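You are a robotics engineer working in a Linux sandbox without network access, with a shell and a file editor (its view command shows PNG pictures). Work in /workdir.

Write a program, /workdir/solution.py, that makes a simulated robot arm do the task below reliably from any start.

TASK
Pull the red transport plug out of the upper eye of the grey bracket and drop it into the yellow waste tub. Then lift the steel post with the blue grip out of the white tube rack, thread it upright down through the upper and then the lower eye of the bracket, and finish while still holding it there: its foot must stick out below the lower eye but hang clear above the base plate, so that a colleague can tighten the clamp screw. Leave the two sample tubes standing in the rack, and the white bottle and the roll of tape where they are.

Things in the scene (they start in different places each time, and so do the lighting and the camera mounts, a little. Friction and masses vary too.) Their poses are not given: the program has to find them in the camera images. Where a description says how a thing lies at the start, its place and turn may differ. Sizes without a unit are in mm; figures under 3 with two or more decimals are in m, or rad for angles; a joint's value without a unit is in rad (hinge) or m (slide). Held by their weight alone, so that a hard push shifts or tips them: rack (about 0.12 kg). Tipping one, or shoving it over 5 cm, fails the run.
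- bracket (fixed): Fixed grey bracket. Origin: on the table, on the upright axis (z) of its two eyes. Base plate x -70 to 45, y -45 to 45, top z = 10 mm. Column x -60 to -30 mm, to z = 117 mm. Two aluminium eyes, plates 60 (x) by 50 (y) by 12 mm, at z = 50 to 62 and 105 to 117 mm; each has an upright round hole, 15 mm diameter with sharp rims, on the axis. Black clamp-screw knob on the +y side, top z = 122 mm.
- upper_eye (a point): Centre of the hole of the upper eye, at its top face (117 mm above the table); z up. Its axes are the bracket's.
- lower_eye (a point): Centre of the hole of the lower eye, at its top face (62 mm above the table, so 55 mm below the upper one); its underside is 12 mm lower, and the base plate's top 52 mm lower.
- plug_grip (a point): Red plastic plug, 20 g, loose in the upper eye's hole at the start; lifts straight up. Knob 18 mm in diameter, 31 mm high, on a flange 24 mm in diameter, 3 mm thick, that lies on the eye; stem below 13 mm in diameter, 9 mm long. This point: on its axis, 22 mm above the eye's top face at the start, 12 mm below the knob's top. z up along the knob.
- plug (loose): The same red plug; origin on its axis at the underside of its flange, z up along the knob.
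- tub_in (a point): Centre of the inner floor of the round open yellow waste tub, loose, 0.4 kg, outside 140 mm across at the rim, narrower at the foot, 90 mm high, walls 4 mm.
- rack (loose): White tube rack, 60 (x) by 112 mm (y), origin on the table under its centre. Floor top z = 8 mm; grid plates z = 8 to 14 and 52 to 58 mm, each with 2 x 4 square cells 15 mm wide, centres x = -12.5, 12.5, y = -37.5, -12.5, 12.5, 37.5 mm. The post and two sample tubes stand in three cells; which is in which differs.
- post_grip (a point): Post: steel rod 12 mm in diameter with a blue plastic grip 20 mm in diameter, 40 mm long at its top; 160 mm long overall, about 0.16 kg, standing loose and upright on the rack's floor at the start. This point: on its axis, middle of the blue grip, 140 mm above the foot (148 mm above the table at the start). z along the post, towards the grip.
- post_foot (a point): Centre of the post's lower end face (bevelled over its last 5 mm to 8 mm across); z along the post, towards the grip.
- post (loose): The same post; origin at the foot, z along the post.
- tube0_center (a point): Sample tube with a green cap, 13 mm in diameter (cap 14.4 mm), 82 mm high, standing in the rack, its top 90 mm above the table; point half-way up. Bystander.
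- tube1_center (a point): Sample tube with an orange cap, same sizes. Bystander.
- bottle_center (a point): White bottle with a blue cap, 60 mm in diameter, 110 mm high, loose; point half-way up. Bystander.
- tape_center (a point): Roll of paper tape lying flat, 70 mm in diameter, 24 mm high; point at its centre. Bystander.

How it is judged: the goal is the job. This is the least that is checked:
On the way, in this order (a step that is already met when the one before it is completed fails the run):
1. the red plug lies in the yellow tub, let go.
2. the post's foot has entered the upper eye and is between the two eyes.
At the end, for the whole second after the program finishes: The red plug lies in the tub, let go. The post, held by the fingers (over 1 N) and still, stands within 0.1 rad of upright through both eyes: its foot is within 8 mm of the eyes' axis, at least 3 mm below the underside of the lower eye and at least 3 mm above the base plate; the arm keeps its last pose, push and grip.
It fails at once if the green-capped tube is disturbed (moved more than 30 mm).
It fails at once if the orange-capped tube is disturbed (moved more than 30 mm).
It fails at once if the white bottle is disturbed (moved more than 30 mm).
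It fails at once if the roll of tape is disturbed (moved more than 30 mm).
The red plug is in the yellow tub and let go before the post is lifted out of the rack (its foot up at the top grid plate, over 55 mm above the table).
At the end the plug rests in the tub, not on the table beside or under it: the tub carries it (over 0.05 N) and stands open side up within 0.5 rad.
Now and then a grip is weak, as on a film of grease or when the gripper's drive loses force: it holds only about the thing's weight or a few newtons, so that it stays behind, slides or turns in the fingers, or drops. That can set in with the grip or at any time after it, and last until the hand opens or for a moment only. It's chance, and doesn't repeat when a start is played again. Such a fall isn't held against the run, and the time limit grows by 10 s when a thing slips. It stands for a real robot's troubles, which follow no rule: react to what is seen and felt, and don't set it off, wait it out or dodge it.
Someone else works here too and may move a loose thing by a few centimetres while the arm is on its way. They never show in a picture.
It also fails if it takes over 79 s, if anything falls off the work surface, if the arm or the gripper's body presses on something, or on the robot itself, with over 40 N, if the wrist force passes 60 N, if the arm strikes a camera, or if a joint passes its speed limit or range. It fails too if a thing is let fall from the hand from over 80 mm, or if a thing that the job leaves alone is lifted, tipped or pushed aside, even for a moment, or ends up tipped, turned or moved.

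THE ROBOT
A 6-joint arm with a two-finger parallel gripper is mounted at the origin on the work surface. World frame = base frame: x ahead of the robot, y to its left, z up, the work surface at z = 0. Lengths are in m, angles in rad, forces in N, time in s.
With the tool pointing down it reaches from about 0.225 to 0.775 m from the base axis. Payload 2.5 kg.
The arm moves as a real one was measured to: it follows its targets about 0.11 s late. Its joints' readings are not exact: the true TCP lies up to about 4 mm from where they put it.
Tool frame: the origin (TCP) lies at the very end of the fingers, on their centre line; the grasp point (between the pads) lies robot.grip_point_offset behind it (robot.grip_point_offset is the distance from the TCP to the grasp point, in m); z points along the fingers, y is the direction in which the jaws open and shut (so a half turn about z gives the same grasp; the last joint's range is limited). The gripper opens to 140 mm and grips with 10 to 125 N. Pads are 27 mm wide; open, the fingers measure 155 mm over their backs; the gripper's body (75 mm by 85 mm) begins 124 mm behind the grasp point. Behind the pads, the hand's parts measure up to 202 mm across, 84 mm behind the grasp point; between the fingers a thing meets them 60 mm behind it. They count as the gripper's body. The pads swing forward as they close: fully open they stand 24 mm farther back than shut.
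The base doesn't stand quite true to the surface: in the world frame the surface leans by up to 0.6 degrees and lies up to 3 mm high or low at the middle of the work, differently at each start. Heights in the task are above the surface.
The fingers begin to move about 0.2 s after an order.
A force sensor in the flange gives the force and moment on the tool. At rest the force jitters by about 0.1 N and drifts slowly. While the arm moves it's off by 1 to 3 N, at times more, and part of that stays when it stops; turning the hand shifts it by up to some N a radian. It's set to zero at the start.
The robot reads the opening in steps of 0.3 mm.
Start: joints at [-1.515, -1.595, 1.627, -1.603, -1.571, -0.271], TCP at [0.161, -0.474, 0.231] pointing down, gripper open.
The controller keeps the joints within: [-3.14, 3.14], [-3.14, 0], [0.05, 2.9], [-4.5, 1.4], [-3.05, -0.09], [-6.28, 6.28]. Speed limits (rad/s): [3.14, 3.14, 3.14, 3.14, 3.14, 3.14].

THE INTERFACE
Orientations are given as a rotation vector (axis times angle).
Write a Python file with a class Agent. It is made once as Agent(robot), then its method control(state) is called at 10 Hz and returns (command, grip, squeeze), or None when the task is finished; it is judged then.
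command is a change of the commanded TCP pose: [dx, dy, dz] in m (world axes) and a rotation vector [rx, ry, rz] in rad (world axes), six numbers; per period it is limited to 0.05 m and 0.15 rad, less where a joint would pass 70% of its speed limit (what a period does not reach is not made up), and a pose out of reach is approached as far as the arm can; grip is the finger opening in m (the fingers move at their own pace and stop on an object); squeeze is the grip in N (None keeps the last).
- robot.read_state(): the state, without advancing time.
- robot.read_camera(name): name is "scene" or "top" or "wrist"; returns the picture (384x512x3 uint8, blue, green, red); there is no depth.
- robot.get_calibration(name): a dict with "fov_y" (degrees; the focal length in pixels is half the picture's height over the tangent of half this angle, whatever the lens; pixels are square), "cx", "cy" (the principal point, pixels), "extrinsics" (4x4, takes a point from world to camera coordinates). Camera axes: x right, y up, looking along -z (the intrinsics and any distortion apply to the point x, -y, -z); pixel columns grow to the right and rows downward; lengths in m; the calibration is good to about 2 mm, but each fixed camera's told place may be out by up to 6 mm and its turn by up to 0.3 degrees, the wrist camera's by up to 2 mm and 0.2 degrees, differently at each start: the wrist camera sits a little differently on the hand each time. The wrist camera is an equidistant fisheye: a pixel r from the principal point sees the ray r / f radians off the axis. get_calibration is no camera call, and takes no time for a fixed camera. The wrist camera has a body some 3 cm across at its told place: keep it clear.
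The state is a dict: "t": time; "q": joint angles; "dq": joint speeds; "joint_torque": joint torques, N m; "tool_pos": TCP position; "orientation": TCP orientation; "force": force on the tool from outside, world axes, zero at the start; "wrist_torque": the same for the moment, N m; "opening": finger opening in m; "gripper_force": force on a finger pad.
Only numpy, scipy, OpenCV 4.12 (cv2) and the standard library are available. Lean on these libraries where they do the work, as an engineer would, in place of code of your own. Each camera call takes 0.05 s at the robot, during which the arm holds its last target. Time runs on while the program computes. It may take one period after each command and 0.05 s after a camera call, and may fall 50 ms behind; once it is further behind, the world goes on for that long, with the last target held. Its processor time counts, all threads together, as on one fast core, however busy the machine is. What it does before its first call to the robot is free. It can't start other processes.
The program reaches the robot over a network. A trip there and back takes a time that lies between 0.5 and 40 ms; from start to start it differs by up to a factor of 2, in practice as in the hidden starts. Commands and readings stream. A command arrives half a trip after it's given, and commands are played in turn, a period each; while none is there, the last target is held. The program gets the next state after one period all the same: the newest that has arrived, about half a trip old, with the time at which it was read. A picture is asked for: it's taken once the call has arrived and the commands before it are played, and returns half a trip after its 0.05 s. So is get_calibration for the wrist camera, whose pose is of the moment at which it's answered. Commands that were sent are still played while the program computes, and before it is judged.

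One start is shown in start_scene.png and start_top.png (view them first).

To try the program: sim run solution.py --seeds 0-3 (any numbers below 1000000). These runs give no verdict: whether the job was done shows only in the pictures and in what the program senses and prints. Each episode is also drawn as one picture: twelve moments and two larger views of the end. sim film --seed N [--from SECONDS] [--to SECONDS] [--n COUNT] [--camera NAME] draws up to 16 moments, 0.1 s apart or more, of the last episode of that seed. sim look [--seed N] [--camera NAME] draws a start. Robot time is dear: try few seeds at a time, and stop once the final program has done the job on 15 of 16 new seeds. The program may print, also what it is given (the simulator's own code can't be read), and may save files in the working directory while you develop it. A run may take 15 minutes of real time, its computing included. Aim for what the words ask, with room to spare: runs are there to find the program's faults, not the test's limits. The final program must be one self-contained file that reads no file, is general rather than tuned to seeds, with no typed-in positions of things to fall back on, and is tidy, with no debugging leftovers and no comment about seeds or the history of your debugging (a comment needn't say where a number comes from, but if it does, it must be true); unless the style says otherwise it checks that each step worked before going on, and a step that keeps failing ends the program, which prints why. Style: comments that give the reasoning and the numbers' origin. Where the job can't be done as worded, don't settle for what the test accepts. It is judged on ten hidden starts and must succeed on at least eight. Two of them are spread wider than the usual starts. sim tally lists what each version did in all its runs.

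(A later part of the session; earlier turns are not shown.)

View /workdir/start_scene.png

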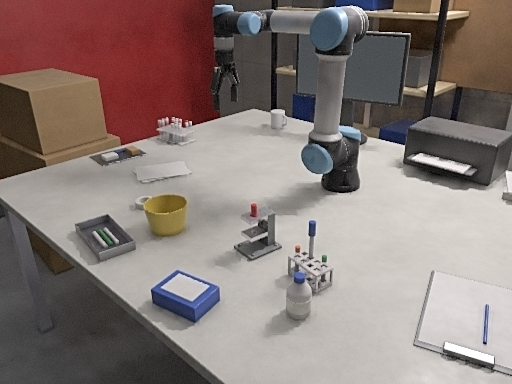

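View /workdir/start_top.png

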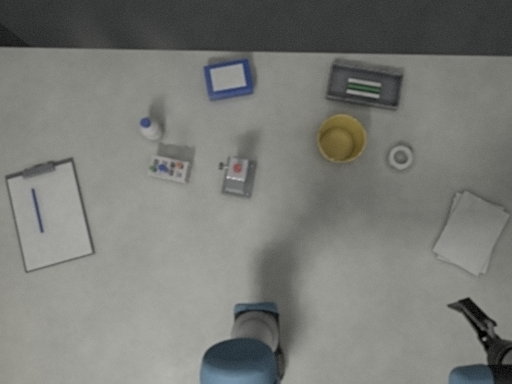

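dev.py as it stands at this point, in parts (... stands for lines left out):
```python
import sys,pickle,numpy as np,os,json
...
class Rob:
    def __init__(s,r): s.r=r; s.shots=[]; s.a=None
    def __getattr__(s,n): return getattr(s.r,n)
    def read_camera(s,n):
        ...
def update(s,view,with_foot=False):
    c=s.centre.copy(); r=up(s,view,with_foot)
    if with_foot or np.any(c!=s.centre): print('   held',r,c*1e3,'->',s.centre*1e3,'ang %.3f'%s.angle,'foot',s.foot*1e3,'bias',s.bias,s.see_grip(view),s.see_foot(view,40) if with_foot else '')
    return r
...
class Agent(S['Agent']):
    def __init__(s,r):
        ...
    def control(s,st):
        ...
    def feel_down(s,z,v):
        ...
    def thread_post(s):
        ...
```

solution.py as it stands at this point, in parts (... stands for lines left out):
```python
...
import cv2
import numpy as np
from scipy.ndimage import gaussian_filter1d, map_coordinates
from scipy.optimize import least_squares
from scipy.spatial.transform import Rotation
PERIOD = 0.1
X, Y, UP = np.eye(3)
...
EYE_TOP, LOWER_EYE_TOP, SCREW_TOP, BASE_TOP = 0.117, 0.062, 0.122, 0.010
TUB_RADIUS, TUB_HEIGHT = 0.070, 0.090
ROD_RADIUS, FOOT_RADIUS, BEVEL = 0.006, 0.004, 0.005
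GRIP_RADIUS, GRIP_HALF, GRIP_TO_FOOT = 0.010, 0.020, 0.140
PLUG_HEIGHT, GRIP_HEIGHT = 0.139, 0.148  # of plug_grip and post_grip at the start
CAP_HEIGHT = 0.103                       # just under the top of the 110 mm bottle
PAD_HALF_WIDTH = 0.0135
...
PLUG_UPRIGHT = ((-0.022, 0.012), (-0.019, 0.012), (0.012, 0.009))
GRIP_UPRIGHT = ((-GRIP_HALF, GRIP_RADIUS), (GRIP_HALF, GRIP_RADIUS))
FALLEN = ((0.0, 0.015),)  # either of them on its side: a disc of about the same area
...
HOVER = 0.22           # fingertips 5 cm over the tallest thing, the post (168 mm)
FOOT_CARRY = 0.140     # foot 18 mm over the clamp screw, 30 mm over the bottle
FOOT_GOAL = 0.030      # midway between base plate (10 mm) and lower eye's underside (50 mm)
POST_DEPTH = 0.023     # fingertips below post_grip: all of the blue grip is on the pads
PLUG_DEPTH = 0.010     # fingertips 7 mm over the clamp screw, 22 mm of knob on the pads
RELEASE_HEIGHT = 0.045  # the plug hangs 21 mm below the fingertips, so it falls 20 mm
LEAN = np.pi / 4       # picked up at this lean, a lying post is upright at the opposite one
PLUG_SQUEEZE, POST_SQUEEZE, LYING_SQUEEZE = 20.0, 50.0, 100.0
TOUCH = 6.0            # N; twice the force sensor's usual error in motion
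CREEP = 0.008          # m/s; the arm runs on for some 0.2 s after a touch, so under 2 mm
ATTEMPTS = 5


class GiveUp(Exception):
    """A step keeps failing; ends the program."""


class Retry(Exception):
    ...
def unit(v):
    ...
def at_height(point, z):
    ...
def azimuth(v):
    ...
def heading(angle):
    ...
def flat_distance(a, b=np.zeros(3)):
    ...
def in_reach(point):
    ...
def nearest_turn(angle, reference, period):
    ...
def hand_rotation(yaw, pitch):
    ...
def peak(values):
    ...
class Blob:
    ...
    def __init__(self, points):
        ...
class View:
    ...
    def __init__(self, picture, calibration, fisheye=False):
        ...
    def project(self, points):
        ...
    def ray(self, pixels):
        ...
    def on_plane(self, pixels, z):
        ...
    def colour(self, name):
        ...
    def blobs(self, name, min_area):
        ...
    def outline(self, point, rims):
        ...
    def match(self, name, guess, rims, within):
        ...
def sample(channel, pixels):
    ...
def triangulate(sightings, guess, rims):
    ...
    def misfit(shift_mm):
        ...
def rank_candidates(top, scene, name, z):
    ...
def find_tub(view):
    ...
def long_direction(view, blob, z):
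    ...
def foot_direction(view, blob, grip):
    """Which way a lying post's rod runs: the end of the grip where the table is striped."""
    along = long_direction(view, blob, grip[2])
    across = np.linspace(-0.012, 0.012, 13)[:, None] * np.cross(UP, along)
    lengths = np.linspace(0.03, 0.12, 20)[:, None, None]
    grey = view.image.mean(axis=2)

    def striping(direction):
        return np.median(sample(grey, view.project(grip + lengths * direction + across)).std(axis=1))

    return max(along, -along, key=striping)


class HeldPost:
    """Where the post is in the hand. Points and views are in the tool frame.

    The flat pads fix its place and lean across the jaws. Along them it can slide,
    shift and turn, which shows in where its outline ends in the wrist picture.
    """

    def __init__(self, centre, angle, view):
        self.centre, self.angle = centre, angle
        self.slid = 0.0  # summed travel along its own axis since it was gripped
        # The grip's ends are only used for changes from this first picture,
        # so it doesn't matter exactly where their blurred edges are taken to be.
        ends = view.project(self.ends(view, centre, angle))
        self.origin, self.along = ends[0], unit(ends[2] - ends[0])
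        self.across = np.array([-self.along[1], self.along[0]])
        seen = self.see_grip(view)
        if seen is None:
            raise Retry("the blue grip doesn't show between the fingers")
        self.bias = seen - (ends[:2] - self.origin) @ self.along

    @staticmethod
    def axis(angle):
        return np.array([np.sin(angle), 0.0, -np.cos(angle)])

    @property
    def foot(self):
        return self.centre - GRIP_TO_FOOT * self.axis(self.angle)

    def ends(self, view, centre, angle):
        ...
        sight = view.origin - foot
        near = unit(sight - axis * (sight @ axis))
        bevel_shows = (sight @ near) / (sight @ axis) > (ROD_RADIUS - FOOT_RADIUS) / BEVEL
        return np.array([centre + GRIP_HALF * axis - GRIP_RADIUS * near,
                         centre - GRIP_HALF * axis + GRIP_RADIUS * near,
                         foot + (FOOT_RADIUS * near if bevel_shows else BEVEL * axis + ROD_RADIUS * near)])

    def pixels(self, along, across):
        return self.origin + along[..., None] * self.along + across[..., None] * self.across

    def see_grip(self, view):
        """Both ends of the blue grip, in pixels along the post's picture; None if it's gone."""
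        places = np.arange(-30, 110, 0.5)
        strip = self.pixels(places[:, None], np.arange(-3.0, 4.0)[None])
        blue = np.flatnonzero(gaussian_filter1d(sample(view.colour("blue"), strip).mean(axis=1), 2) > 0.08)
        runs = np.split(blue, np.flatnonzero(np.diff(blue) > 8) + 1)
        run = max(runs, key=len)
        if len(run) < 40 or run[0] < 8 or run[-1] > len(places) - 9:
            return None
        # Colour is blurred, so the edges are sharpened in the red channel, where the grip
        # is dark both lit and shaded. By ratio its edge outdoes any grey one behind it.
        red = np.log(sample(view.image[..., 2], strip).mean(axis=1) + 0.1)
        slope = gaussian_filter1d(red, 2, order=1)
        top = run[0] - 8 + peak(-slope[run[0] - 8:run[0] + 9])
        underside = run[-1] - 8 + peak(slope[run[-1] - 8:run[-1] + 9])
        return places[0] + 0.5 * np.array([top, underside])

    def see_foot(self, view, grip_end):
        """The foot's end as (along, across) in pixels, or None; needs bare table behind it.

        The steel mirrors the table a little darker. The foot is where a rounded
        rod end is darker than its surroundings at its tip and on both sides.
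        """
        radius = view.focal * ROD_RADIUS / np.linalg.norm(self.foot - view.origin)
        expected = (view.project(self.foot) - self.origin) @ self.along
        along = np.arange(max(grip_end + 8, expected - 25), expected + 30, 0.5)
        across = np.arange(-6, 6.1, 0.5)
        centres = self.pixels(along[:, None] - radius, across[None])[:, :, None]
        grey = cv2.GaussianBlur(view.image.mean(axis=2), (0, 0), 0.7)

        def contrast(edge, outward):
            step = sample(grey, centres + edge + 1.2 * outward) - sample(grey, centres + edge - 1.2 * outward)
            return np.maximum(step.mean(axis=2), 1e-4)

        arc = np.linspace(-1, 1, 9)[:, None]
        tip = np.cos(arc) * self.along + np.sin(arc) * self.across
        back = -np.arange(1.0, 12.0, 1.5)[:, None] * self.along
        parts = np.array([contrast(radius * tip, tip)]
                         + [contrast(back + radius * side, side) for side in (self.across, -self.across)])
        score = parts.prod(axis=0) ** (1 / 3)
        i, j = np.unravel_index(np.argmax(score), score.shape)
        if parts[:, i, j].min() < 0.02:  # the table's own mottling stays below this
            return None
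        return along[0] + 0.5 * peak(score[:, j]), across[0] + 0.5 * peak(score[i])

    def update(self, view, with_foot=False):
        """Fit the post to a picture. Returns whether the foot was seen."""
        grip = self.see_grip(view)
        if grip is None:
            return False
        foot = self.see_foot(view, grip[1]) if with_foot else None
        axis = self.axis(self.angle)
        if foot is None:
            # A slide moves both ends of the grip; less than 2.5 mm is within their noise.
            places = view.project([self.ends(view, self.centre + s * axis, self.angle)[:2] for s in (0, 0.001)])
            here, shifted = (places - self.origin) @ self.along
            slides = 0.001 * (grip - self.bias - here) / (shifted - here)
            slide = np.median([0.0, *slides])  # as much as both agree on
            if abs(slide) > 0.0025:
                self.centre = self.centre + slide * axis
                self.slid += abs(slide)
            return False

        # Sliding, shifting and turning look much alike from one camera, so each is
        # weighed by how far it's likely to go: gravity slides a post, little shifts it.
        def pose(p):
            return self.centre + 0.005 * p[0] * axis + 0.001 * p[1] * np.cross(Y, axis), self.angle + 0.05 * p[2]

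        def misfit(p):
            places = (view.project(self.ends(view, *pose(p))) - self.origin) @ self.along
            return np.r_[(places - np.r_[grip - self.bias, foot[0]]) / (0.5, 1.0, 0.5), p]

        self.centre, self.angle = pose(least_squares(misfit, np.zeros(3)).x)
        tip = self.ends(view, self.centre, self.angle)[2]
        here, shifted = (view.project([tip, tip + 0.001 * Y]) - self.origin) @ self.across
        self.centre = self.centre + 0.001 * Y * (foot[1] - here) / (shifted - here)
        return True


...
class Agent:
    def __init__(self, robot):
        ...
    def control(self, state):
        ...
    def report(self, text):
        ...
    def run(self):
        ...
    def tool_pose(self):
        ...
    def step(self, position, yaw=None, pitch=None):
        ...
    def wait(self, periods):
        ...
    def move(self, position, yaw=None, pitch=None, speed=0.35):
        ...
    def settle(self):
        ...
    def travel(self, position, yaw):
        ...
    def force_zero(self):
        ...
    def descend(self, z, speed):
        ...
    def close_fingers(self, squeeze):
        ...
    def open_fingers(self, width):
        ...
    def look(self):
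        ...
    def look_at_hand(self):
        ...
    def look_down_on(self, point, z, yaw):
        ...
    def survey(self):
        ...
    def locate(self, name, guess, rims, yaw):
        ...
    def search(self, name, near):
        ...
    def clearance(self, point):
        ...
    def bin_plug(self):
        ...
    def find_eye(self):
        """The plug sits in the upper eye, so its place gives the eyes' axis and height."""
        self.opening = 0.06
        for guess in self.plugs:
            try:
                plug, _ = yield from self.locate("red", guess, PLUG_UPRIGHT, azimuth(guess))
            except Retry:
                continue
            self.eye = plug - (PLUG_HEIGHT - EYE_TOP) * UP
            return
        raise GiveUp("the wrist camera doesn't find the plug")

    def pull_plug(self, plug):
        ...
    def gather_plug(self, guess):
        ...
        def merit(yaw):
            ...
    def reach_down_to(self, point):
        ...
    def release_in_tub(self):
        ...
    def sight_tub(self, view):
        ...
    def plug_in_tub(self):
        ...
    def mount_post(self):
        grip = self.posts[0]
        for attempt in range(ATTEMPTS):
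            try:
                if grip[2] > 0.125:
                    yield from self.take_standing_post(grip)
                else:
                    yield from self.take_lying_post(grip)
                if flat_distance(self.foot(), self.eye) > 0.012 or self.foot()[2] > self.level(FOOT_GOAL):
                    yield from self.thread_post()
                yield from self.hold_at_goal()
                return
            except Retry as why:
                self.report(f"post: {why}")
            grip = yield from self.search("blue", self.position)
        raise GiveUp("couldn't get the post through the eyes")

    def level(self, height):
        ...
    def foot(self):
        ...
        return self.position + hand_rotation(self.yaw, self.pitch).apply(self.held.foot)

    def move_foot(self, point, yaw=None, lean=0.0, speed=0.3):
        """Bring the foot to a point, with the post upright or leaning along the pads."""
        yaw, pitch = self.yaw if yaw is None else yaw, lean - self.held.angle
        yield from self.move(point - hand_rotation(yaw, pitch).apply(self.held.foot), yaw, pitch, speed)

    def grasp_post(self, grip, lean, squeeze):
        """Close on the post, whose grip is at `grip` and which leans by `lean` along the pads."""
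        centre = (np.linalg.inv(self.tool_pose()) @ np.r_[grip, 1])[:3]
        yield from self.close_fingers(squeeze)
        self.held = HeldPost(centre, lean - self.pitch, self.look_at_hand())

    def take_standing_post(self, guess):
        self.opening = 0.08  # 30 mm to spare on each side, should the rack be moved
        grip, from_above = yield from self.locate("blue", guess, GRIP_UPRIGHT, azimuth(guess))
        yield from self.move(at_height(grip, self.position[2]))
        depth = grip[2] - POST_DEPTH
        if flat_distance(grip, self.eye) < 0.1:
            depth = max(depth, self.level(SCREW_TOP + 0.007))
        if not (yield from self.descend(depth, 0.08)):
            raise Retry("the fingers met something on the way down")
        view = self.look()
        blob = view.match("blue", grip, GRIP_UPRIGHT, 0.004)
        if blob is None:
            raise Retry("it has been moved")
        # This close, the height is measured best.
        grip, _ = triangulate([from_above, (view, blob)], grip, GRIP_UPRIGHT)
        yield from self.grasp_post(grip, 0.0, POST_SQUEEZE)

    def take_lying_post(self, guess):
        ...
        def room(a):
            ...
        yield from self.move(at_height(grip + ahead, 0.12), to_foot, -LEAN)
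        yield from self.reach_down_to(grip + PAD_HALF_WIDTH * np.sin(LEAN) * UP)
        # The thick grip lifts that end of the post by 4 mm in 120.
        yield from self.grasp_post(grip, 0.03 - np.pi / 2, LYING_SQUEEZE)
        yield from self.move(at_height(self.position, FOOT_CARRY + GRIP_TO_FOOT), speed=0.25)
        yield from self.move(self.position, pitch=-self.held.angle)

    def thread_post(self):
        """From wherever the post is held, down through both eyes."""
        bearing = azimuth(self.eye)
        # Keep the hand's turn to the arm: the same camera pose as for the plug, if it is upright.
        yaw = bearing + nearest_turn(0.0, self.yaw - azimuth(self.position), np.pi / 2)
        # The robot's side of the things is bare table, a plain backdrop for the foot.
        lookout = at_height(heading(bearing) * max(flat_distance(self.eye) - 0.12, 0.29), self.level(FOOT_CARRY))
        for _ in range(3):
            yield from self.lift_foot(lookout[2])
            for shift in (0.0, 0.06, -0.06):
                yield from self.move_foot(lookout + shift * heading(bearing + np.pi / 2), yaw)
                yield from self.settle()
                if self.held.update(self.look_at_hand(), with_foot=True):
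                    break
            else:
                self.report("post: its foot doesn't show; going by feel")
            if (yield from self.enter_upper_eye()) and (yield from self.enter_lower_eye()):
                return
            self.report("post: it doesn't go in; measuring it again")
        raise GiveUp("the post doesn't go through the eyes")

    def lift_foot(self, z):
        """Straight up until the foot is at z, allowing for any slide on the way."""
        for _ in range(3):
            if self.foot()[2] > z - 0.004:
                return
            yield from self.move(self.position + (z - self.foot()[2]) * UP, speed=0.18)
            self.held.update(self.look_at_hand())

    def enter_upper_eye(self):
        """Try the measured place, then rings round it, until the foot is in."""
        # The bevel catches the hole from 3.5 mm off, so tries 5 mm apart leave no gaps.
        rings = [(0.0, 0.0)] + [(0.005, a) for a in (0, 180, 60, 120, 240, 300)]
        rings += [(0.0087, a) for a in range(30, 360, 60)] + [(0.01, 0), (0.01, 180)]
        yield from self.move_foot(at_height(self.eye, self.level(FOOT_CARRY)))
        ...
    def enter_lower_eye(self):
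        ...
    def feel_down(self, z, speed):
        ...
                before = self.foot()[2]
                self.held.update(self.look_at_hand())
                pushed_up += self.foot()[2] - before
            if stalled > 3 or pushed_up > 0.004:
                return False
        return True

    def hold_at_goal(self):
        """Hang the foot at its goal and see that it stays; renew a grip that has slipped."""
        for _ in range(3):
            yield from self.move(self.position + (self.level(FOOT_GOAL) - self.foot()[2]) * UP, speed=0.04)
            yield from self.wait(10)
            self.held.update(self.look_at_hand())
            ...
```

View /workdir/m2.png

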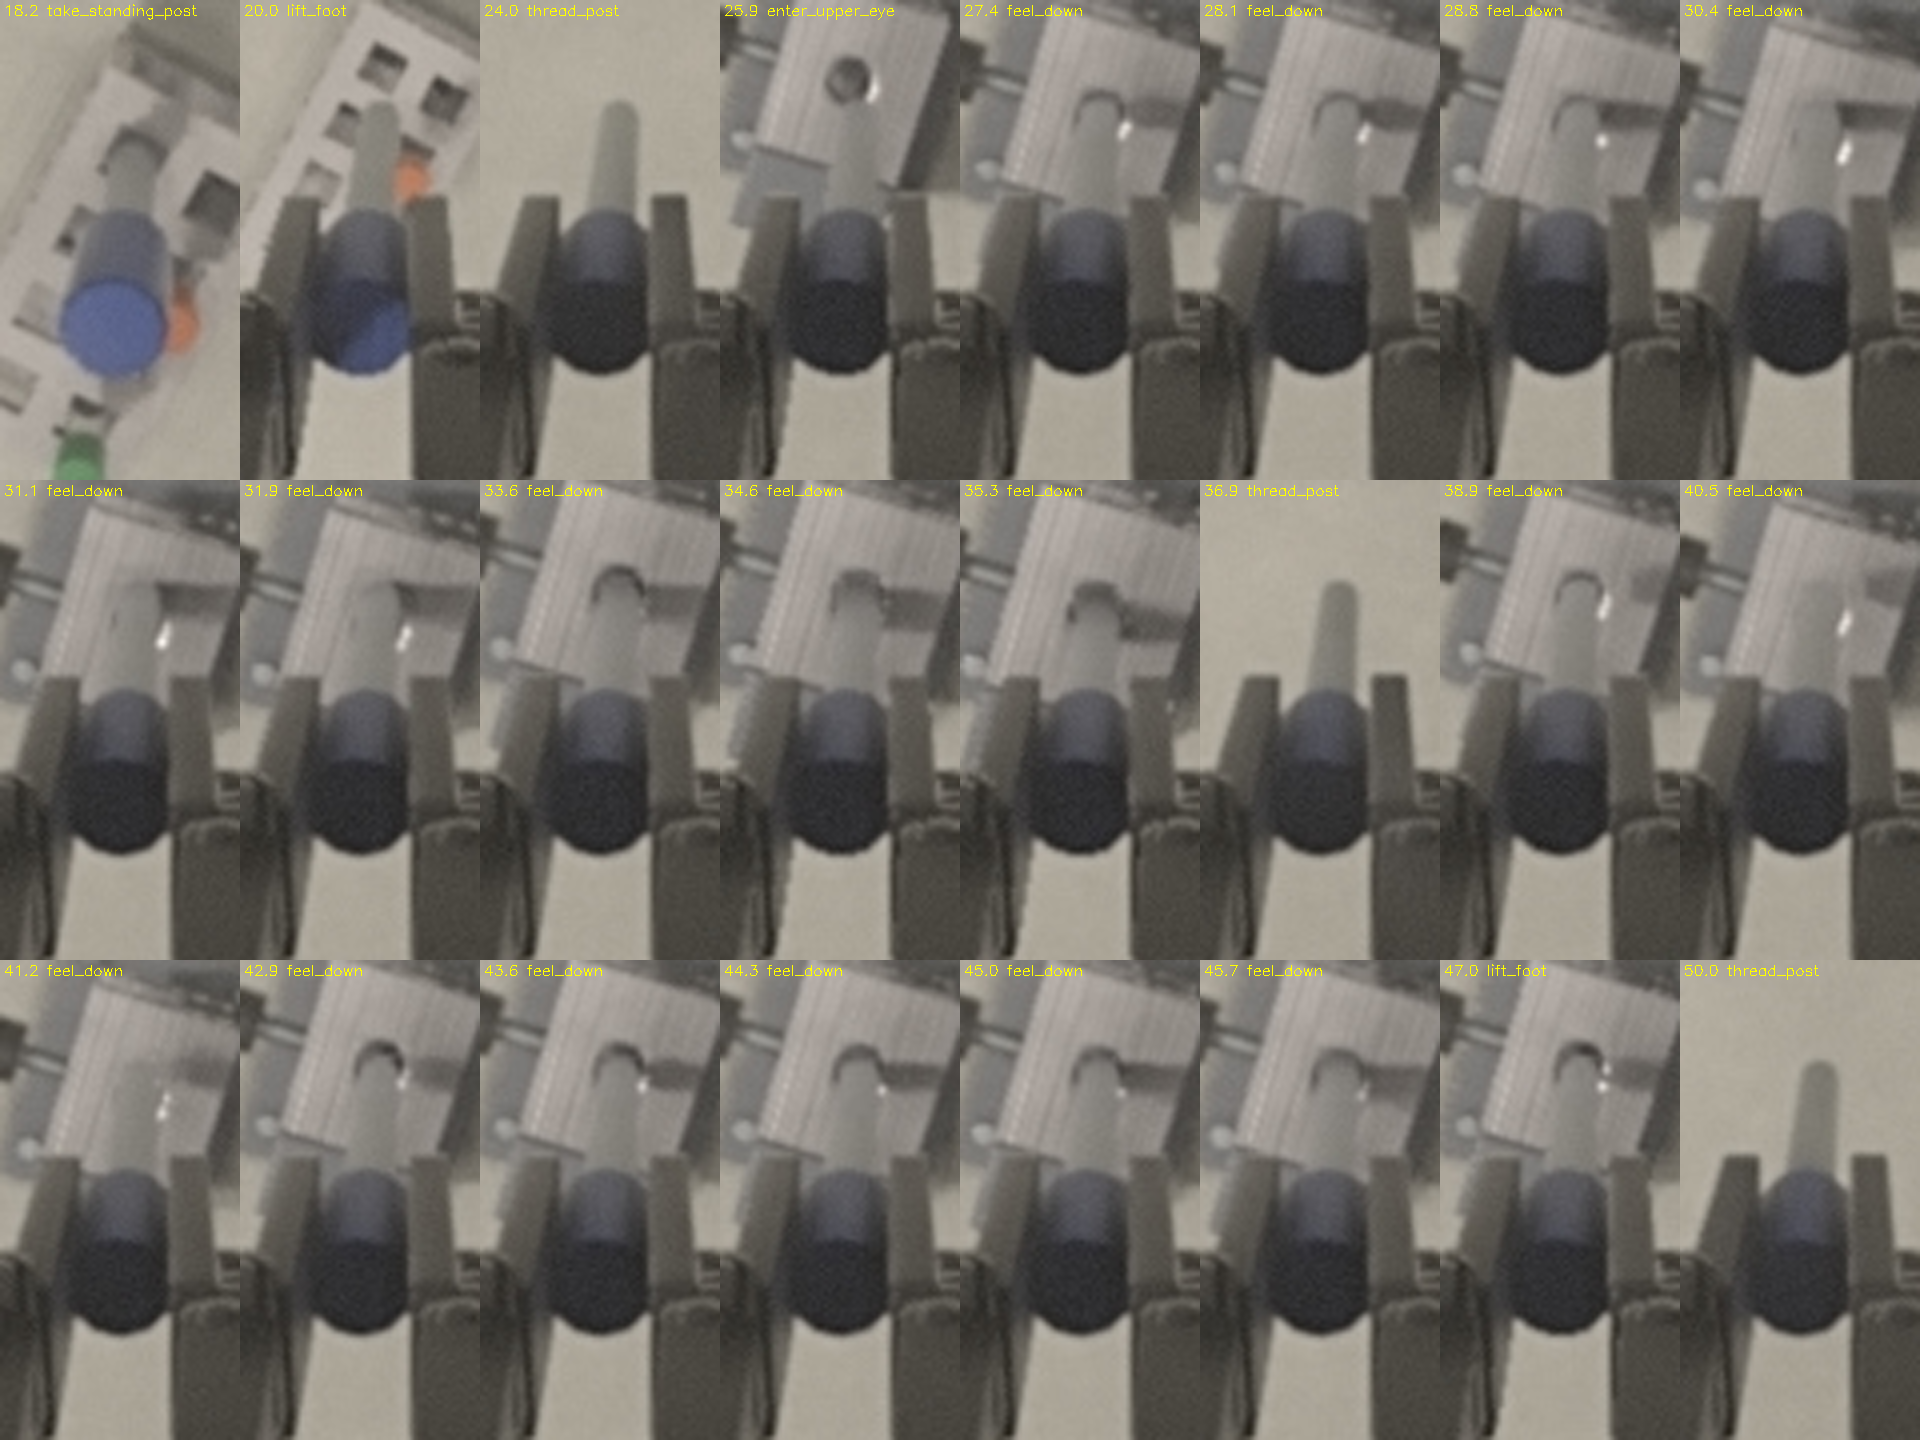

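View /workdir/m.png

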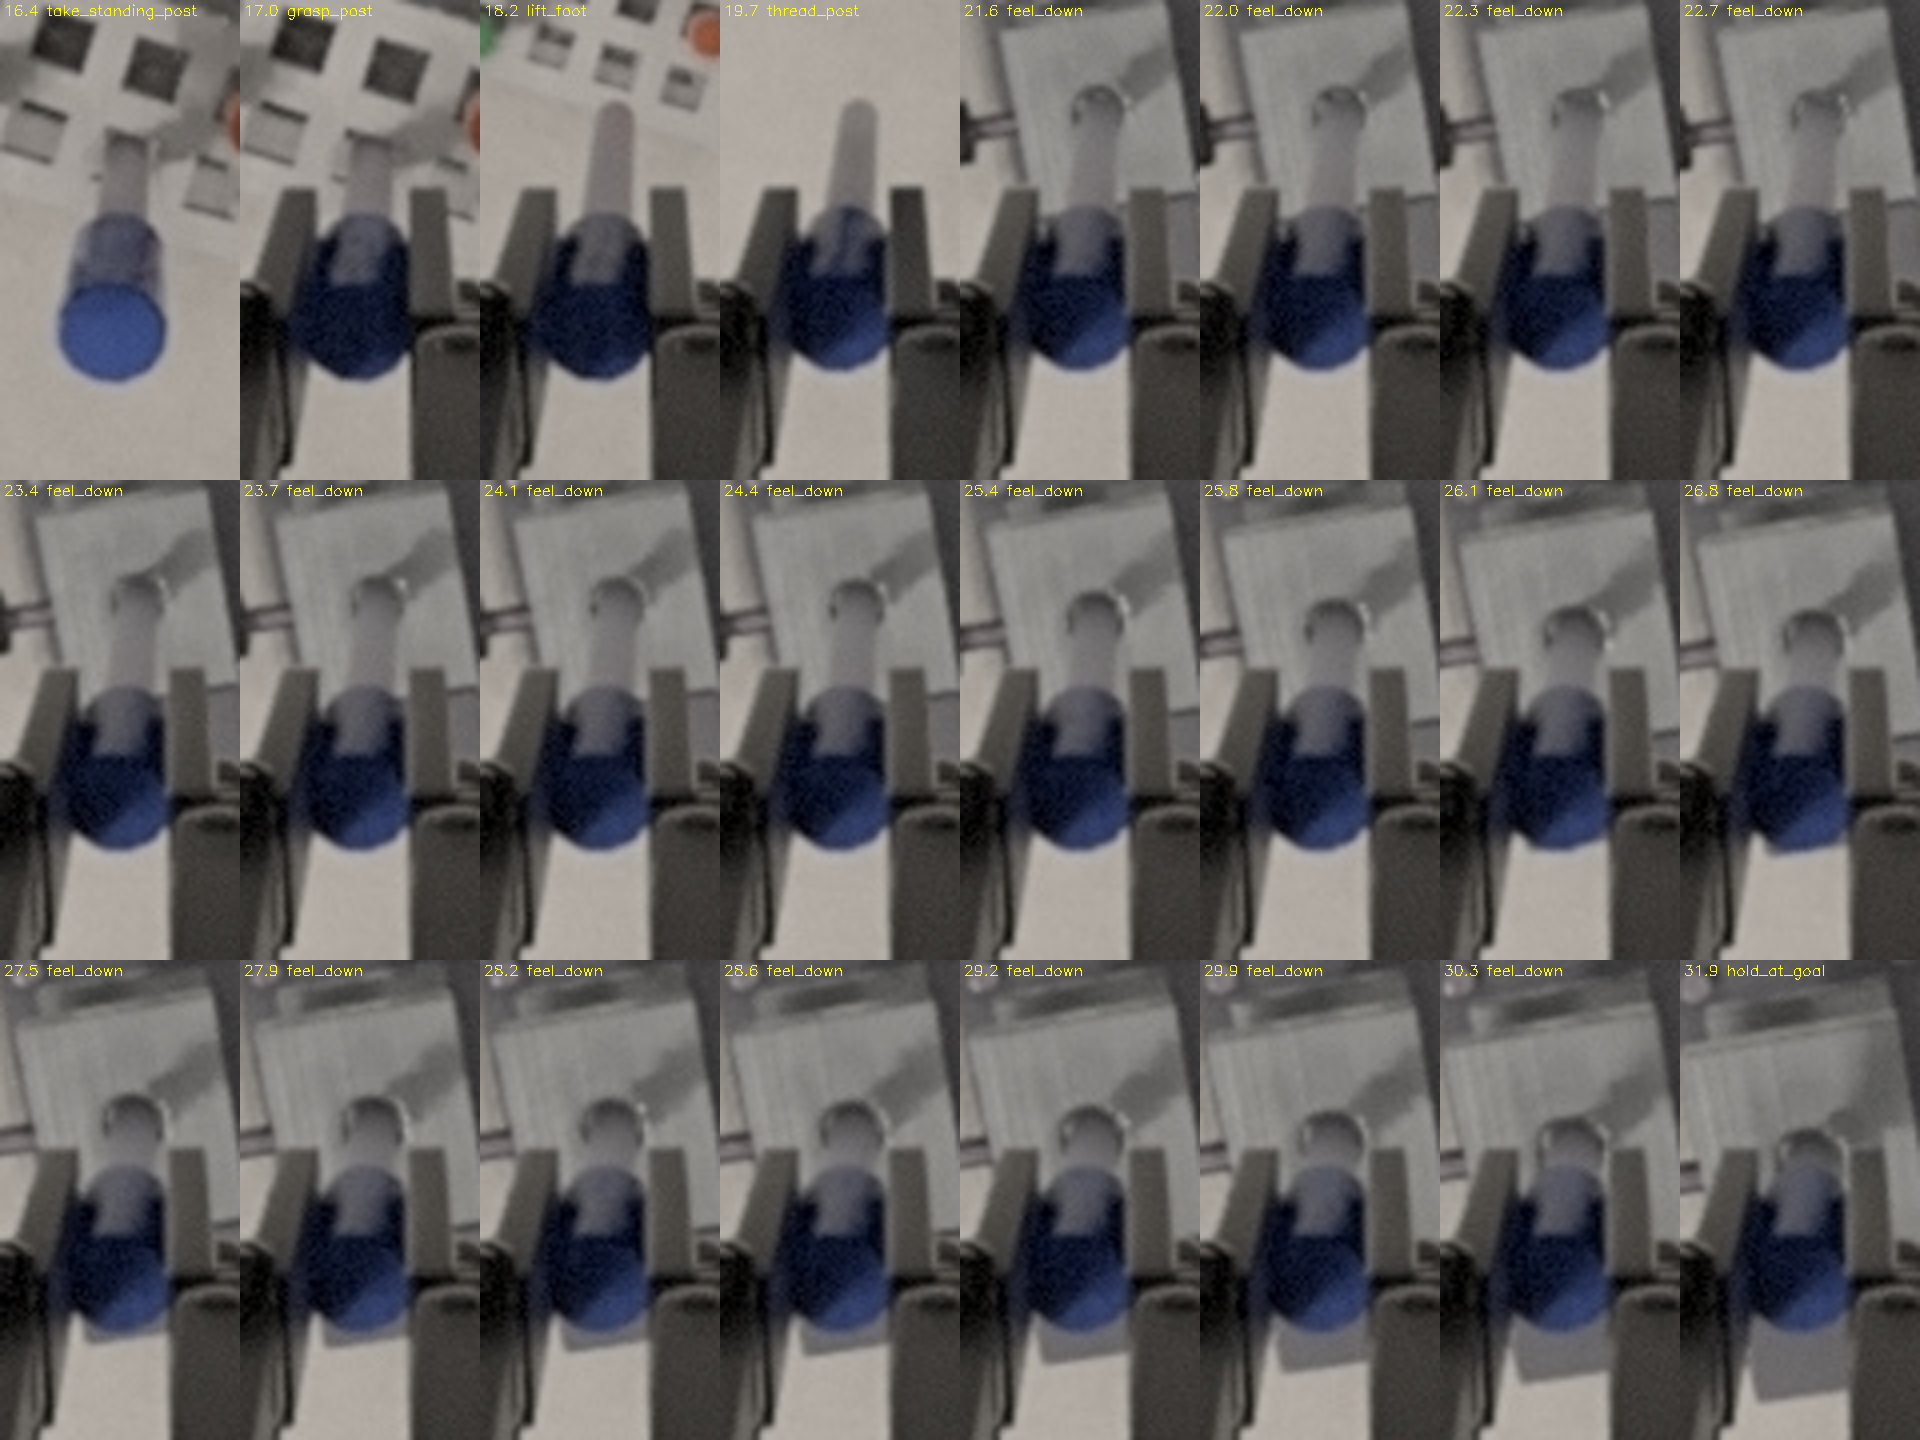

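```bash
cd /workdir; cat > ed.py <<'E'
class Ed:
    def __enter__(s): s.t=open('solution.py').read(); return s
    def rep(s,a,b):
        assert s.t.count(a)==1,a
        s.t=s.t.replace(a,b)
    def span(s,a,b,new):
        i=s.t.index(a); j=s.t.index(b,i); s.t=s.t[:i]+new+s.t[j:]
    def __exit__(s,e,*a):
        if e is None: open('solution.py','w').write(s.t)
E
python3 - <<'E'
from ed import Ed
with Ed() as e:
    e.span('        places = np.arange(-30, 110, 0.5)','    def see_foot','''        places = np.arange(-25, 110, 0.5)
        strip = self.pixels(places[:, None], np.arange(-3.0, 4.0)[None])
        # Lit, the grip is blue; in the hand's shadow it is nearly black. This profile rises
        # for both, and by ratio, so that the grip's edges outdo grey ones behind it.
        profile = sample(1.5 * view.colour("blue") - np.log(view.image[..., 2] + 0.1), strip).mean(axis=1)
        slope = 2 * gaussian_filter1d(profile, 2, order=1)  # per pixel
        top = peak(slope[places < 35])
        # The top face's own near rim lies at about half the length; look beyond it.
        first, last = int(top + 2 * 0.7 * self.length), int(top + 2 * 1.12 * self.length)
        underside = first + peak(-slope[first:last])
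        if slope[round(top)] < 0.08 or slope[round(underside)] > -0.03:
            return None
        return places[0] + 0.5 * np.array([top, underside])

''')
    e.rep("        seen = self.see_grip(view)\n","        self.length = np.linalg.norm(ends[1] - ends[0])\n        seen = self.see_grip(view)\n")
E
cat > f.py <<'E'
import pickle,glob,numpy as np
from solution import *
np.set_printoptions(precision=1,suppress=True,linewidth=200)
for f in sorted(glob.glob('d/run_*.pkl')):
    try: log,sh,m=pickle.load(open(f,'rb'))
    except Exception: continue
    h=None;G=[]
    for st,n,i,w in sh:
        if n!='wrist': continue
        v=View(cv2.imdecode(i,1) if i.ndim==1 else i,m,True)
        if w=='grasp_post':
            if h: break
            h=HeldPost(np.array([0,0,-.020]),0,v); g0=h.see_grip(v); z=st['tool_pos'][2]
        elif h and w in('feel_down','thread_post','lift_foot','hold_at_goal','enter_upper_eye'):
            g=h.see_grip(v); G.append(g-g0 if g is not None else [np.nan]*2)
    G=np.array(G); print(f,len(G),g0,G.min(0),G.max(0),'tcpz',round(z*1e3,1))
log,sh,m=pickle.load(open('d/run_1769.pkl','rb'))
for st,p,n in log:
    if 30.8<st['t']<32.5 or 63.5<st['t']<65: print(round(st['t'],2),p[2]*1e3,st['tool_pos']*1e3,st['force'],np.degrees(Rotation.from_rotvec(st['orientation']).as_euler('ZYX')[1]))
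E
python3 f.py
```

```text
d/run_11552.pkl 28 [ 4.4 45.4] [-0.1  0.1] [ 2.4 11.6] tcpz 125.1
d/run_14070.pkl 28 [ 1.7 44.6] [ 0.1 -0.2] [0.5 0.1] tcpz 126.2
d/run_14127.pkl 28 [ 4.9 45.7] [-0.1  0. ] [0.3 9.8] tcpz 129.2
d/run_15940.pkl 28 [ 3.3 45.1] [-0.4 -0.2] [0.1 0.3] tcpz 123.0
d/run_17395.pkl 77 [ 2.3 44.4] [-0.2 -0.2] [0.1 0.2] tcpz 123.1
d/run_1769.pkl 77 [ 5.3 46. ] [-0.4 -0.1] [ 0.3 10. ] tcpz 131.2
d/run_18145.pkl 28 [ 5.1 45.7] [-0.6 -0.2] [0.1 9.8] tcpz 128.0
d/run_22795.pkl 77 [ 3.  44.5] [-0.4 -0.1] [-0.1  0.1] tcpz 125.7
d/run_22963.pkl 103 [ 4.3 45.4] [-0.9 -0.4] [0.3 9.6] tcpz 127.0
d/run_25062.pkl 28 [ 4.6 45.5] [-0.6 -0.2] [0.2 9.5] tcpz 131.9
d/run_39965.pkl 28 [ 3.  44.6] [-0.1 -0.4] [0.2 8.9] tcpz 125.6
d/run_4096.pkl 28 [ 0.9 43.6] [-0.2 -0.1] [-0.1  0.1] tcpz 125.3
d/run_529.pkl 28 [ 6.9 47.1] [-0.8 -0.1] [0.1 9.9] tcpz 132.8
d/run_654.pkl 28 [ 0.6 43.8] [ 0.1 -0.3] [0.6 0.4] tcpz 125.8
d/run_8624.pkl 28 [ 2.4 44.3] [-10.7 -18.4] [0.  0.3] tcpz 122.7
d/run_9971.pkl 77 [ 4.  45.1] [ 0.  -0.1] [0.5 9.9] tcpz 128.8
30.95 238.26747840887654 [476.1 360.2 239.6] [-2.   2.5 -1.2] -2.445755689327388
31.05 237.46747840887656 [476.1 360.2 238.9] [-2.2  3.2 -1.9] -2.4470943913500767
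31.15 236.66747840887655 [476.1 360.2 238.1] [-2.5  2.4 -1.6] -2.445755689327388
31.3 235.86747840887656 [476.1 360.2 237.2] [-2.8  2.8 -1.2] -2.4462680348171393
31.4 236.95494234372995 [476.3 360.3 237. ] [-4.2  2.2  6.3] -2.509459631745963
31.5 236.95494234372995 [476.4 360.4 236.9] [-4.4  2.7  6.7] -2.5499347323760344
31.65 236.15494234372997 [476.2 360.3 237.1] [-3.5  2.5  1.9] -2.49477539521253
31.75 237.01571124548633 [476.3 360.3 237. ] [-3.7  2.5  4.3] -2.499973402108055
31.85 237.01571124548633 [476.3 360.3 237. ] [-3.7  2.1  4.5] -2.5290698347559686
32.0 238.51571124548633 [476.2 360.2 237.1] [-3.1  2.3  1. ] -2.4862723725949096
32.1 240.01571124548633 [476.1 360.2 237.3] [-2.5  2.9 -2.6] -2.4554818235261195
32.2 240.01571124548633 [476.1 360.2 238.4] [-2.9  2.7 -2.6] -2.4422515814255945
32.3 240.01571124548633 [475.4 359.5 239.5] [-1.9  3.1 -2.4] -2.454103813400706
32.4 240.01571124548633 [472.1 357.1 239.7] [-2.5  2.5 -1.8] -2.4421876284813426
63.56 131.16766043024134 [471.3 357.3 135. ] [-2.4  2.7 -1.6] -0.6892214937113014
63.66 129.16766043024134 [471.3 357.3 133. ] [-2.8  2.3 -1.1] -0.6866973909961728
63.81 127.16766043024133 [471.3 357.3 130.8] [-2.5  1.7 -1.4] -0.6866973909961855
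63.91 129.88228339253035 [471.9 357.6 129.9] [-4.7  1.4 16.4] -0.814843453818478
64.01 129.88228339253035 [472.1 357.7 129.9] [-4.9  1.1 16. ] -0.9136165163472183
64.16 127.88228339253035 [471.4 357.3 130.2] [-2.8  1.6  2.4] -0.763261112331858
64.26 130.02639649573655 [471.5 357.4 130. ] [-3.5  1.9  9.6] -0.7930438991469163
64.36 130.02639649573655 [471.7 357.5 130. ] [-4.1  1.6 11.7] -0.8691501781806346
64.51 130.02639649573655 [471.2 357.2 130.2] [-2.6  1.9  0.8] -0.7507396671769534
64.61 130.02639649573655 [471.1 357.2 130.2] [-2.3  2.1  1.4] -0.7418772744610777
64.71 130.02639649573655 [471.1 357.2 130.2] [-2.   1.9  1.1] -0.7403825473165428
64.81 130.02639649573655 [470.9 357.2 130. ] [-2.4  1.9 -0.9] -0.7108107075080822
64.91 130.02639649573655 [470.9 357.2 130. ] [-2.3  2.1 -0.5] -0.7101408741738898
```

```bash
cd /workdir; python3 - <<'E'
from ed import Ed
with Ed() as e:
    e.span('class HeldPost:','    @staticmethod','''class HeldPost:
    """Where the post is in the hand. Points and views are in the tool frame.

    The flat pads fix its place and lean across the jaws. Along them it can slide,
    shift and turn, which shows in where its outline ends in the wrist picture.
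    Picture places are counted in pixels along and across the post's first outline.
    """

    def __init__(self, centre, angle, view):
        self.centre, self.angle = centre, angle
        self.slid = 0.0  # summed travel along its own axis since it was gripped
        ends = view.project(self.ends(view, centre, angle))
        self.origin, self.along = ends[0], unit(ends[2] - ends[0])
        self.across = np.array([-self.along[1], self.along[0]])
        # The grip's ends are only used for changes from this first picture,
        # so it doesn't matter exactly where their blurred edges are taken to be.
        expected = self.places(view, centre, angle)[:2]
        seen, strength = self.see_grip(view, expected[None], slack=8)
        if strength < GRIP_EDGE:
            raise Retry("the blue grip doesn't show between the fingers")
        self.bias = seen - expected

''')
    e.span('    def pixels(self','    def see_foot','''    def places(self, view, centre, angle):
        return (view.project(self.ends(view, centre, angle)) - self.origin) @ self.along

    def pixels(self, along, across):
        return self.origin + along[..., None] * self.along + across[..., None] * self.across

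    def see_grip(self, view, pairs, slack):
        """Of the possible (top, underside) places, the pair that has an edge at both.

        Returns the edges' places, each within `slack` pixels of the pair's, and their
        strength. Asking for both keeps out the edges of the bracket behind the grip.
        """
        places = np.arange(-40, 130, 0.5)
        strip = self.pixels(places[:, None], np.arange(-3.0, 4.0)[None])
        # Lit, the grip is blue; in the hand's shadow it is nearly black. This rises for both.
        profile = sample(1.5 * view.colour("blue") - np.log(view.image[..., 2] + 0.1), strip).mean(axis=1)
        slope = 2 * gaussian_filter1d(profile, 2, order=1)
        window = np.searchsorted(places, pairs)[..., None] + np.arange(-2 * slack, 2 * slack + 1)
        window = np.clip(window, 0, len(places) - 1)
        edges = slope[window] * np.array([[1], [-1]])
        strengths = np.sqrt(np.maximum(edges.max(axis=2), 0).prod(axis=1))
        best = np.argmax(strengths)
        return places[window[best, :, 0]] + 0.5 * np.array([peak(e) for e in edges[best]]), strengths[best]

''')
    e.span('        grip = self.see_grip(view)\n','        # Sliding, shifting','''        axis = self.axis(self.angle)
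        slides = np.arange(-0.030, 0.0301, 0.002)
        pairs = np.array([self.places(view, self.centre + s * axis, self.angle)[:2] for s in slides]) + self.bias
        grip, strength = self.see_grip(view, pairs, slack=3 if with_foot else 2)
        if strength < GRIP_EDGE:
            return False
        # A slide moves both ends, so it's as much as both agree on; 2.5 mm is above their noise.
        slide = np.median([0.0] + [np.interp(-grip[end], -pairs[:, end], slides) for end in (0, 1)])
        if abs(slide) > 0.0025:
            self.centre = self.centre + slide * axis
            self.slid += abs(slide)
        foot = self.see_foot(view, grip[1]) if with_foot else None
        if foot is None:
            return False

''')
    e.rep('''            places = (view.project(self.ends(view, *pose(p))) - self.origin) @ self.along
            return np.r_[(places - np.r_[grip - self.bias, foot[0]]) / (0.5, 1.0, 0.5), p]''','''            return np.r_[(self.places(view, *pose(p)) - np.r_[grip - self.bias, foot[0]]) / 0.5, p]''')
    e.rep('ATTEMPTS = 5\n','GRIP_EDGE = 0.06       # least edge strength of the held grip; it usually shows 0.1 to 0.3\nATTEMPTS = 5\n')
    e.rep('''            self.eye = plug - (PLUG_HEIGHT - EYE_TOP) * UP
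''','''            # Measured this way the plug comes out 3.5 mm too low on average.
            self.eye = plug - (PLUG_HEIGHT - EYE_TOP - 0.0035) * UP
''')
    e.rep('self.opening = 0.08  # 30 mm to spare','self.opening = 0.10  # 40 mm to spare')
E
sed -i "s/,s.see_grip(view),s.see_foot(view,40) if with_foot else '')/)/" dev.py
cat > f.py <<'E'
import pickle,glob,numpy as np,time
from solution import *
np.set_printoptions(precision=2,suppress=True,linewidth=200)
sg=HeldPost.see_grip
def w_(s,*a,**k):
    r=sg(s,*a,**k); G.append(np.r_[r[0],r[1]]); return r
HeldPost.see_grip=w_
for f in sorted(glob.glob('d/run_*.pkl')):
    try: log,sh,m=pickle.load(open(f,'rb'))
    except Exception: continue
    h=None;G=[]
    for st,n,i,w in sh:
        if n!='wrist': continue
        v=View(cv2.imdecode(i,1) if i.ndim==1 else i,m,True)
        if w=='grasp_post':
            if h: break
            h=HeldPost(np.array([0,0,-.020]),0,v)
        elif h and w in('feel_down','thread_post','lift_foot','hold_at_goal','enter_upper_eye'):
            h.update(v,w=='thread_post')
    G=np.array(G); G[:,:2]-=G[0,:2]; print(f,len(G),h.bias,G.min(0),G.max(0),h.slid,h.centre*1e3,round(h.angle,3))
E
python3 f.py
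```

```text
d/run_11552.pkl 29 [ 4.44 -0.38] [-16.94 -13.43   0.12] [2.4  1.85 0.28] 0.030651148794814075 [  0.57   1.21 -44.42] 0.009
d/run_14070.pkl 29 [ 1.66 -1.23] [ 0.   -0.23  0.16] [0.48 0.11 0.23] 0.0 [  0.06   0.32 -19.71] 0.006
d/run_14127.pkl 29 [ 4.94 -0.15] [-0.06  0.    0.23] [0.27 0.27 0.31] 0.0 [  0.05  -0.06 -19.87] 0.008
d/run_15940.pkl 29 [ 3.3  -0.66] [-0.3  -0.21  0.21] [0.05 0.3  0.27] 0.0 [  0.03   1.13 -20.49] 0.001
d/run_17395.pkl 78 [ 2.31 -1.38] [-0.18 -0.16  0.16] [0.14 0.15 0.33] 0.0 [  0.06   0.07 -20.12] 0.003
d/run_1769.pkl 78 [5.34 0.23] [-24.92 -17.12   0.07] [0.35 0.25 0.2 ] 0.03277264599594534 [  0.45   1.64 -53.53] 0.006
d/run_18145.pkl 29 [ 5.13 -0.07] [-0.6  -0.82  0.12] [0.09 0.04 0.27] 0.0 [  0.11   1.35 -20.46] 0.009
d/run_22795.pkl 78 [ 2.97 -1.33] [-0.44 -0.1   0.23] [0.03 0.06 0.34] 0.0 [  0.13   1.1  -20.27] 0.007
d/run_22963.pkl 104 [ 4.29 -0.4 ] [-25.6  -17.12   0.12] [0.31 0.28 0.22] 0.031750497222276394 [  0.67  -0.46 -52.12] 0.014
d/run_25062.pkl 29 [ 4.56 -0.34] [-0.64 -0.16  0.14] [0.24 0.25 0.25] 0.0 [  0.2    0.28 -20.36] 0.014
d/run_39965.pkl 29 [ 3.01 -1.23] [-0.08 -0.48  0.17] [0.22 0.07 0.28] 0.0 [  0.14  -0.74 -20.31] 0.017
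d/run_4096.pkl 29 [ 0.93 -2.21] [-0.23 -0.08  0.28] [0.07 0.09 0.35] 0.0 [  0.1    0.03 -20.18] 0.006
d/run_529.pkl 29 [6.93 1.29] [-0.81 -0.29  0.09] [0.07 0.24 0.21] 0.0 [  0.12   0.61 -20.2 ] 0.006
d/run_654.pkl 29 [ 0.64 -1.99] [ 0.   -0.34  0.2 ] [0.64 0.36 0.33] 0.0 [  0.17  -0.27 -19.68] 0.011
d/run_8624.pkl 29 [ 2.38 -1.54] [-0.73 -0.09  0.16] [0.01 0.26 0.27] 0.0 [  0.28  -1.93 -20.71] 0.012
d/run_9971.pkl 78 [ 3.99 -0.7 ] [ 0.   -0.1   0.24] [0.45 0.09 0.34] 0.0 [  0.07   0.37 -19.88] 0.012
```

```bash
cd /workdir; python3 - <<'E'
from ed import Ed
with Ed() as e:
    e.rep('''        slope = 2 * gaussian_filter1d(profile, 2, order=1)
''','''        slope = 2 * gaussian_filter1d(profile, 2, order=1)
        # A rise only counts if it leads on to the grip's top (1 or more), not to grey metal (0.4).
        slope[slope > 0] *= np.clip((np.roll(profile, -6) - 0.5) / 0.4, 0, 1)[slope > 0]
''')
    e.rep("np.arange(-0.030, 0.0301, 0.002)","np.arange(-0.034, 0.0141, 0.002)  # it can drop fast, but rides up only at the arm's pace")
E
python3 f.py; sim run dev.py --seeds 16-27 | grep -v -e drawn -e printed: -e 'feel.*True moved \[ *-\?0\. *-\?0\. ' | sed 's/np.float64//g; s/(forces.*limit)//'
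```

```text
d/run_11552.pkl 29 [ 4.44 -0.38] [-0.07  0.    0.09] [9.06 9.07 0.28] 0.014060322223610349 [ 0.23  1.21 -6.55] 0.009
d/run_14070.pkl 29 [ 1.66 -1.23] [ 0.   -0.23  0.16] [0.48 0.11 0.23] 0.0 [  0.06   0.32 -19.71] 0.006
d/run_14127.pkl 29 [ 4.94 -0.15] [-0.06  0.    0.23] [0.27 0.27 0.31] 0.0 [  0.05  -0.06 -19.87] 0.008
d/run_15940.pkl 29 [ 3.3  -0.66] [-0.3  -0.21  0.21] [0.05 0.3  0.27] 0.0 [  0.03   1.13 -20.49] 0.001
d/run_17395.pkl 78 [ 2.31 -1.38] [-0.18 -0.16  0.16] [0.14 0.15 0.33] 0.0 [  0.06   0.07 -20.12] 0.003
d/run_1769.pkl 78 [5.34 0.23] [-0.34 -0.08  0.07] [1.16 3.96 0.2 ] 0.0 [  0.26   1.64 -20.76] 0.006
d/run_18145.pkl 29 [ 5.13 -0.07] [-0.6  -0.82  0.12] [0.09 0.04 0.27] 0.0 [  0.11   1.35 -20.46] 0.009
d/run_22795.pkl 78 [ 2.97 -1.33] [-0.44 -0.1   0.23] [0.03 0.06 0.34] 0.0 [  0.13   1.1  -20.27] 0.007
d/run_22963.pkl 104 [ 4.29 -0.4 ] [-0.93 -0.66  0.1 ] [0.31 2.36 0.22] 0.0 [  0.22  -0.46 -20.37] 0.014
d/run_25062.pkl 29 [ 4.56 -0.34] [-0.64 -0.16  0.14] [0.24 0.25 0.25] 0.0 [  0.2    0.28 -20.36] 0.014
d/run_39965.pkl 29 [ 3.01 -1.23] [-0.08 -0.48  0.17] [0.22 0.07 0.28] 0.0 [  0.14  -0.74 -20.31] 0.017
d/run_4096.pkl 29 [ 0.93 -2.21] [-0.23 -0.08  0.28] [0.07 0.09 0.35] 0.0 [  0.1    0.03 -20.18] 0.006
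d/run_529.pkl 29 [6.93 1.29] [-0.81 -0.29  0.09] [0.07 0.24 0.21] 0.0 [  0.12   0.61 -20.2 ] 0.006
d/run_654.pkl 29 [ 0.64 -1.99] [ 0.   -0.34  0.2 ] [0.64 0.36 0.33] 0.0 [  0.17  -0.27 -19.68] 0.011
d/run_8624.pkl 29 [ 2.38 -1.54] [-0.73 -0.09  0.16] [0.01 0.26 0.27] 0.0 [  0.28  -1.93 -20.71] 0.012
d/run_9971.pkl 78 [ 3.99 -0.7 ] [ 0.   -0.1   0.24] [0.45 0.09 0.34] 0.0 [  0.07   0.37 -19.88] 0.012
seed 16: ran (40.05 s)
  peaks : {'wrist_N': 3.31, 'joint_speed': 0.32}; upsets: ['tub was moved 20 mm at 13.6 s']
    id 14574
      5.7 s  plug: it slipped out of the fingers
     19.9 s  the plug lies in the tub
       held True [  0.1   0.1 -19.6] -> [  0.3   0.3 -20. ] ang 0.011 foot [ -1.2   0.3 120. ] bias [ 4.  -0.4]
     38.7 s  done: the post is held through both eyes
    eye [ 553.5 -113.   120.4] foot [ 553.5 -113.    33.4]
seed 17: ran (33.61 s)
  peaks : {'wrist_N': 2.85, 'joint_speed': 0.38}
    id 16195
     12.4 s  the plug lies in the tub
       held True [  0.1   0.1 -18.8] -> [  0.1  -0.2 -18.6] ang 0.006 foot [ -0.7  -0.2 121.4] bias [5.  0.2]
     32.2 s  done: the post is held through both eyes
    eye [526.6  12.7 120.2] foot [526.5  12.7  33.2]
seed 18: ran (35.44 s)
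  peaks : {'wrist_N': 2.47, 'joint_speed': 0.4}; upsets: ['tub was moved 35 mm at 8.2 s']
    id 2708
     13.4 s  the plug lies in the tub
       held True [  0.   -0.  -22.2] -> [  0.3   0.7 -23.3] ang -0.001 foot [  0.3   0.7 116.7] bias [ 2.4 -1.2]
     34.1 s  done: the post is held through both eyes
    eye [434.9  64.4 120.4] foot [434.9  64.4  33.4]
seed 19: ran (33.09 s)
  peaks : {'wrist_N': 3.41, 'joint_speed': 0.39}
    id 11264
     13.0 s  the plug lies in the tub
       held True [  0.    0.1 -21. ] -> [  0.1  -1.3 -21.3] ang 0.007 foot [ -0.9  -1.3 118.7] bias [ 3.3 -1.1]
     31.7 s  done: the post is held through both eyes
    eye [ 587.  -120.2  117.4] foot [ 587.  -120.2   30.4]
seed 20: ran (43.31 s)
  peaks : {'wrist_N': 4.69, 'joint_speed': 0.38}; upsets: ['tub was moved 26 mm at 1.5 s']
    id 23151
     13.6 s  the plug lies in the tub
     18.6 s  post: it slipped out of the fingers
       held False [  0.1  -0.1 -21.1] -> [  0.1  -0.1 -21.1] ang 0.000 foot [  0.1  -0.1 118.9] bias [ 4.1 -0. ]
       held True [  0.1  -0.1 -21.1] -> [  0.1  -2.7 -21.4] ang 0.003 foot [ -0.3  -2.7 118.6] bias [ 4.1 -0. ]
       feel 40.9 True moved [  0.1   0.  -20. ] maxF [1.5 1.4 1.1]
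     42.0 s  done: the post is held through both eyes
    eye [582.2 125.8 118.8] foot [582.3 125.8  31.8]
seed 21: ran (49.78 s)
  peaks : {'wrist_N': 2.92, 'joint_speed': 0.29}
    id 25176
      5.7 s  plug: it slipped out of the fingers
     21.0 s  the plug lies in the tub
     25.6 s  post: it slipped out of the fingers
       held True [  0.   -0.1 -21.3] -> [  0.2   0.8 -21.1] ang 0.022 foot [ -2.8   0.8 118.9] bias [ 2.5 -1.5]
     48.4 s  done: the post is held through both eyes
    eye [ 629.6 -271.   118.1] foot [ 629.6 -271.    31.1]
seed 22: ran (34.25 s)
  peaks : {'wrist_N': 2.69, 'joint_speed': 0.32}
    id 1420
     13.2 s  the plug lies in the tub
       held True [  0.1   0.2 -20.4] -> [  0.2   1.1 -20.8] ang 0.013 foot [ -1.6   1.1 119.1] bias [ 2.4 -1.6]
     32.9 s  done: the post is held through both eyes
    eye [ 367.9 -297.7  116.5] foot [ 367.9 -297.7   29.5]
seed 23: ran (35.64 s)
  peaks : {'wrist_N': 2.72, 'joint_speed': 0.44}; upsets: ['tub was moved 27 mm at 8.3 s']
    id 13104
     14.8 s  the plug lies in the tub
       held True [ -0.    0.1 -21.3] -> [ -0.    0.7 -20.7] ang 0.007 foot [ -1.    0.7 119.3] bias [ 2.7 -1. ]
     34.3 s  done: the post is held through both eyes
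    eye [550.5 300.9 119. ] foot [550.5 300.9  32. ]
seed 24: ran (36.35 s)
  peaks : {'wrist_N': 2.87, 'joint_speed': 0.51}; upsets: ['tub was moved 35 mm at 7.8 s']
    id 6903
     14.1 s  the plug lies in the tub
       held True [  0.1   0.2 -20.2] -> [  0.2  -1.2 -20.5] ang 0.007 foot [ -0.7  -1.2 119.5] bias [ 2.9 -1.3]
     35.0 s  done: the post is held through both eyes
    eye [454.2 306.2 120.1] foot [454.2 306.2  33.1]
seed 25: ran (53.01 s)
  peaks : {'wrist_N': 3.58, 'joint_speed': 0.42}
    id 6776
     12.7 s  the plug lies in the tub
     17.6 s  post: it slipped out of the fingers
       held True [  0.    0.3 -20. ] -> [  0.   -1.3 -11.2] ang 0.014 foot [ -1.9  -1.3 128.7] bias [ 1.6 -1.7]
     40.5 s  post: the grip has slipped
     41.9 s  post: set down to be gripped anew
     51.7 s  done: the post is held through both eyes
    eye [470.6 109.5 118.1] foot [471.5 109.1  31.1]
seed 26: ran (44.87 s)
  peaks : {'wrist_N': 3.38, 'joint_speed': 0.4}
    id 10814
     12.8 s  the plug lies in the tub
       held True [  0.1   0.1 -19.6] -> [  0.2   0.  -19.9] ang 0.009 foot [ -1.1   0.  120.1] bias [ 4.  -0.5]
       held False [  0.2   0.  -19.9] -> [-0.1  0.  14.1] ang 0.009 foot [ -1.4   0.  154.1] bias [ 4.  -0.5]
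     33.0 s  post: the grip has slipped
       held False [-0.1  0.  14.1] -> [-0.2  0.  20.5] ang 0.009 foot [ -1.4   0.  160.5] bias [ 4.  -0.5]
     34.0 s  post: set down to be gripped anew
     43.5 s  done: the post is held through both eyes
    eye [453.   16.  114.1] foot [453.1  16.   27.1]
seed 27: ran (34.55 s)
  peaks : {'wrist_N': 3.36, 'joint_speed': 0.3}; upsets: ['tub was moved 32 mm at 7.3 s']
    id 3582
     13.7 s  the plug lies in the tub
       held True [ -0.    0.  -21.2] -> [ -0.1   2.4 -20.9] ang 0.003 foot [ -0.5   2.4 119.1] bias [ 2.4 -1.4]
       feel 25.8 True moved [  0.1  -0.  -21. ] maxF [2.  1.5 1. ]
     33.2 s  done: the post is held through both eyes
    eye [ 491.3 -255.3  117.9] foot [ 491.4 -255.3   30.9]
12 run
```

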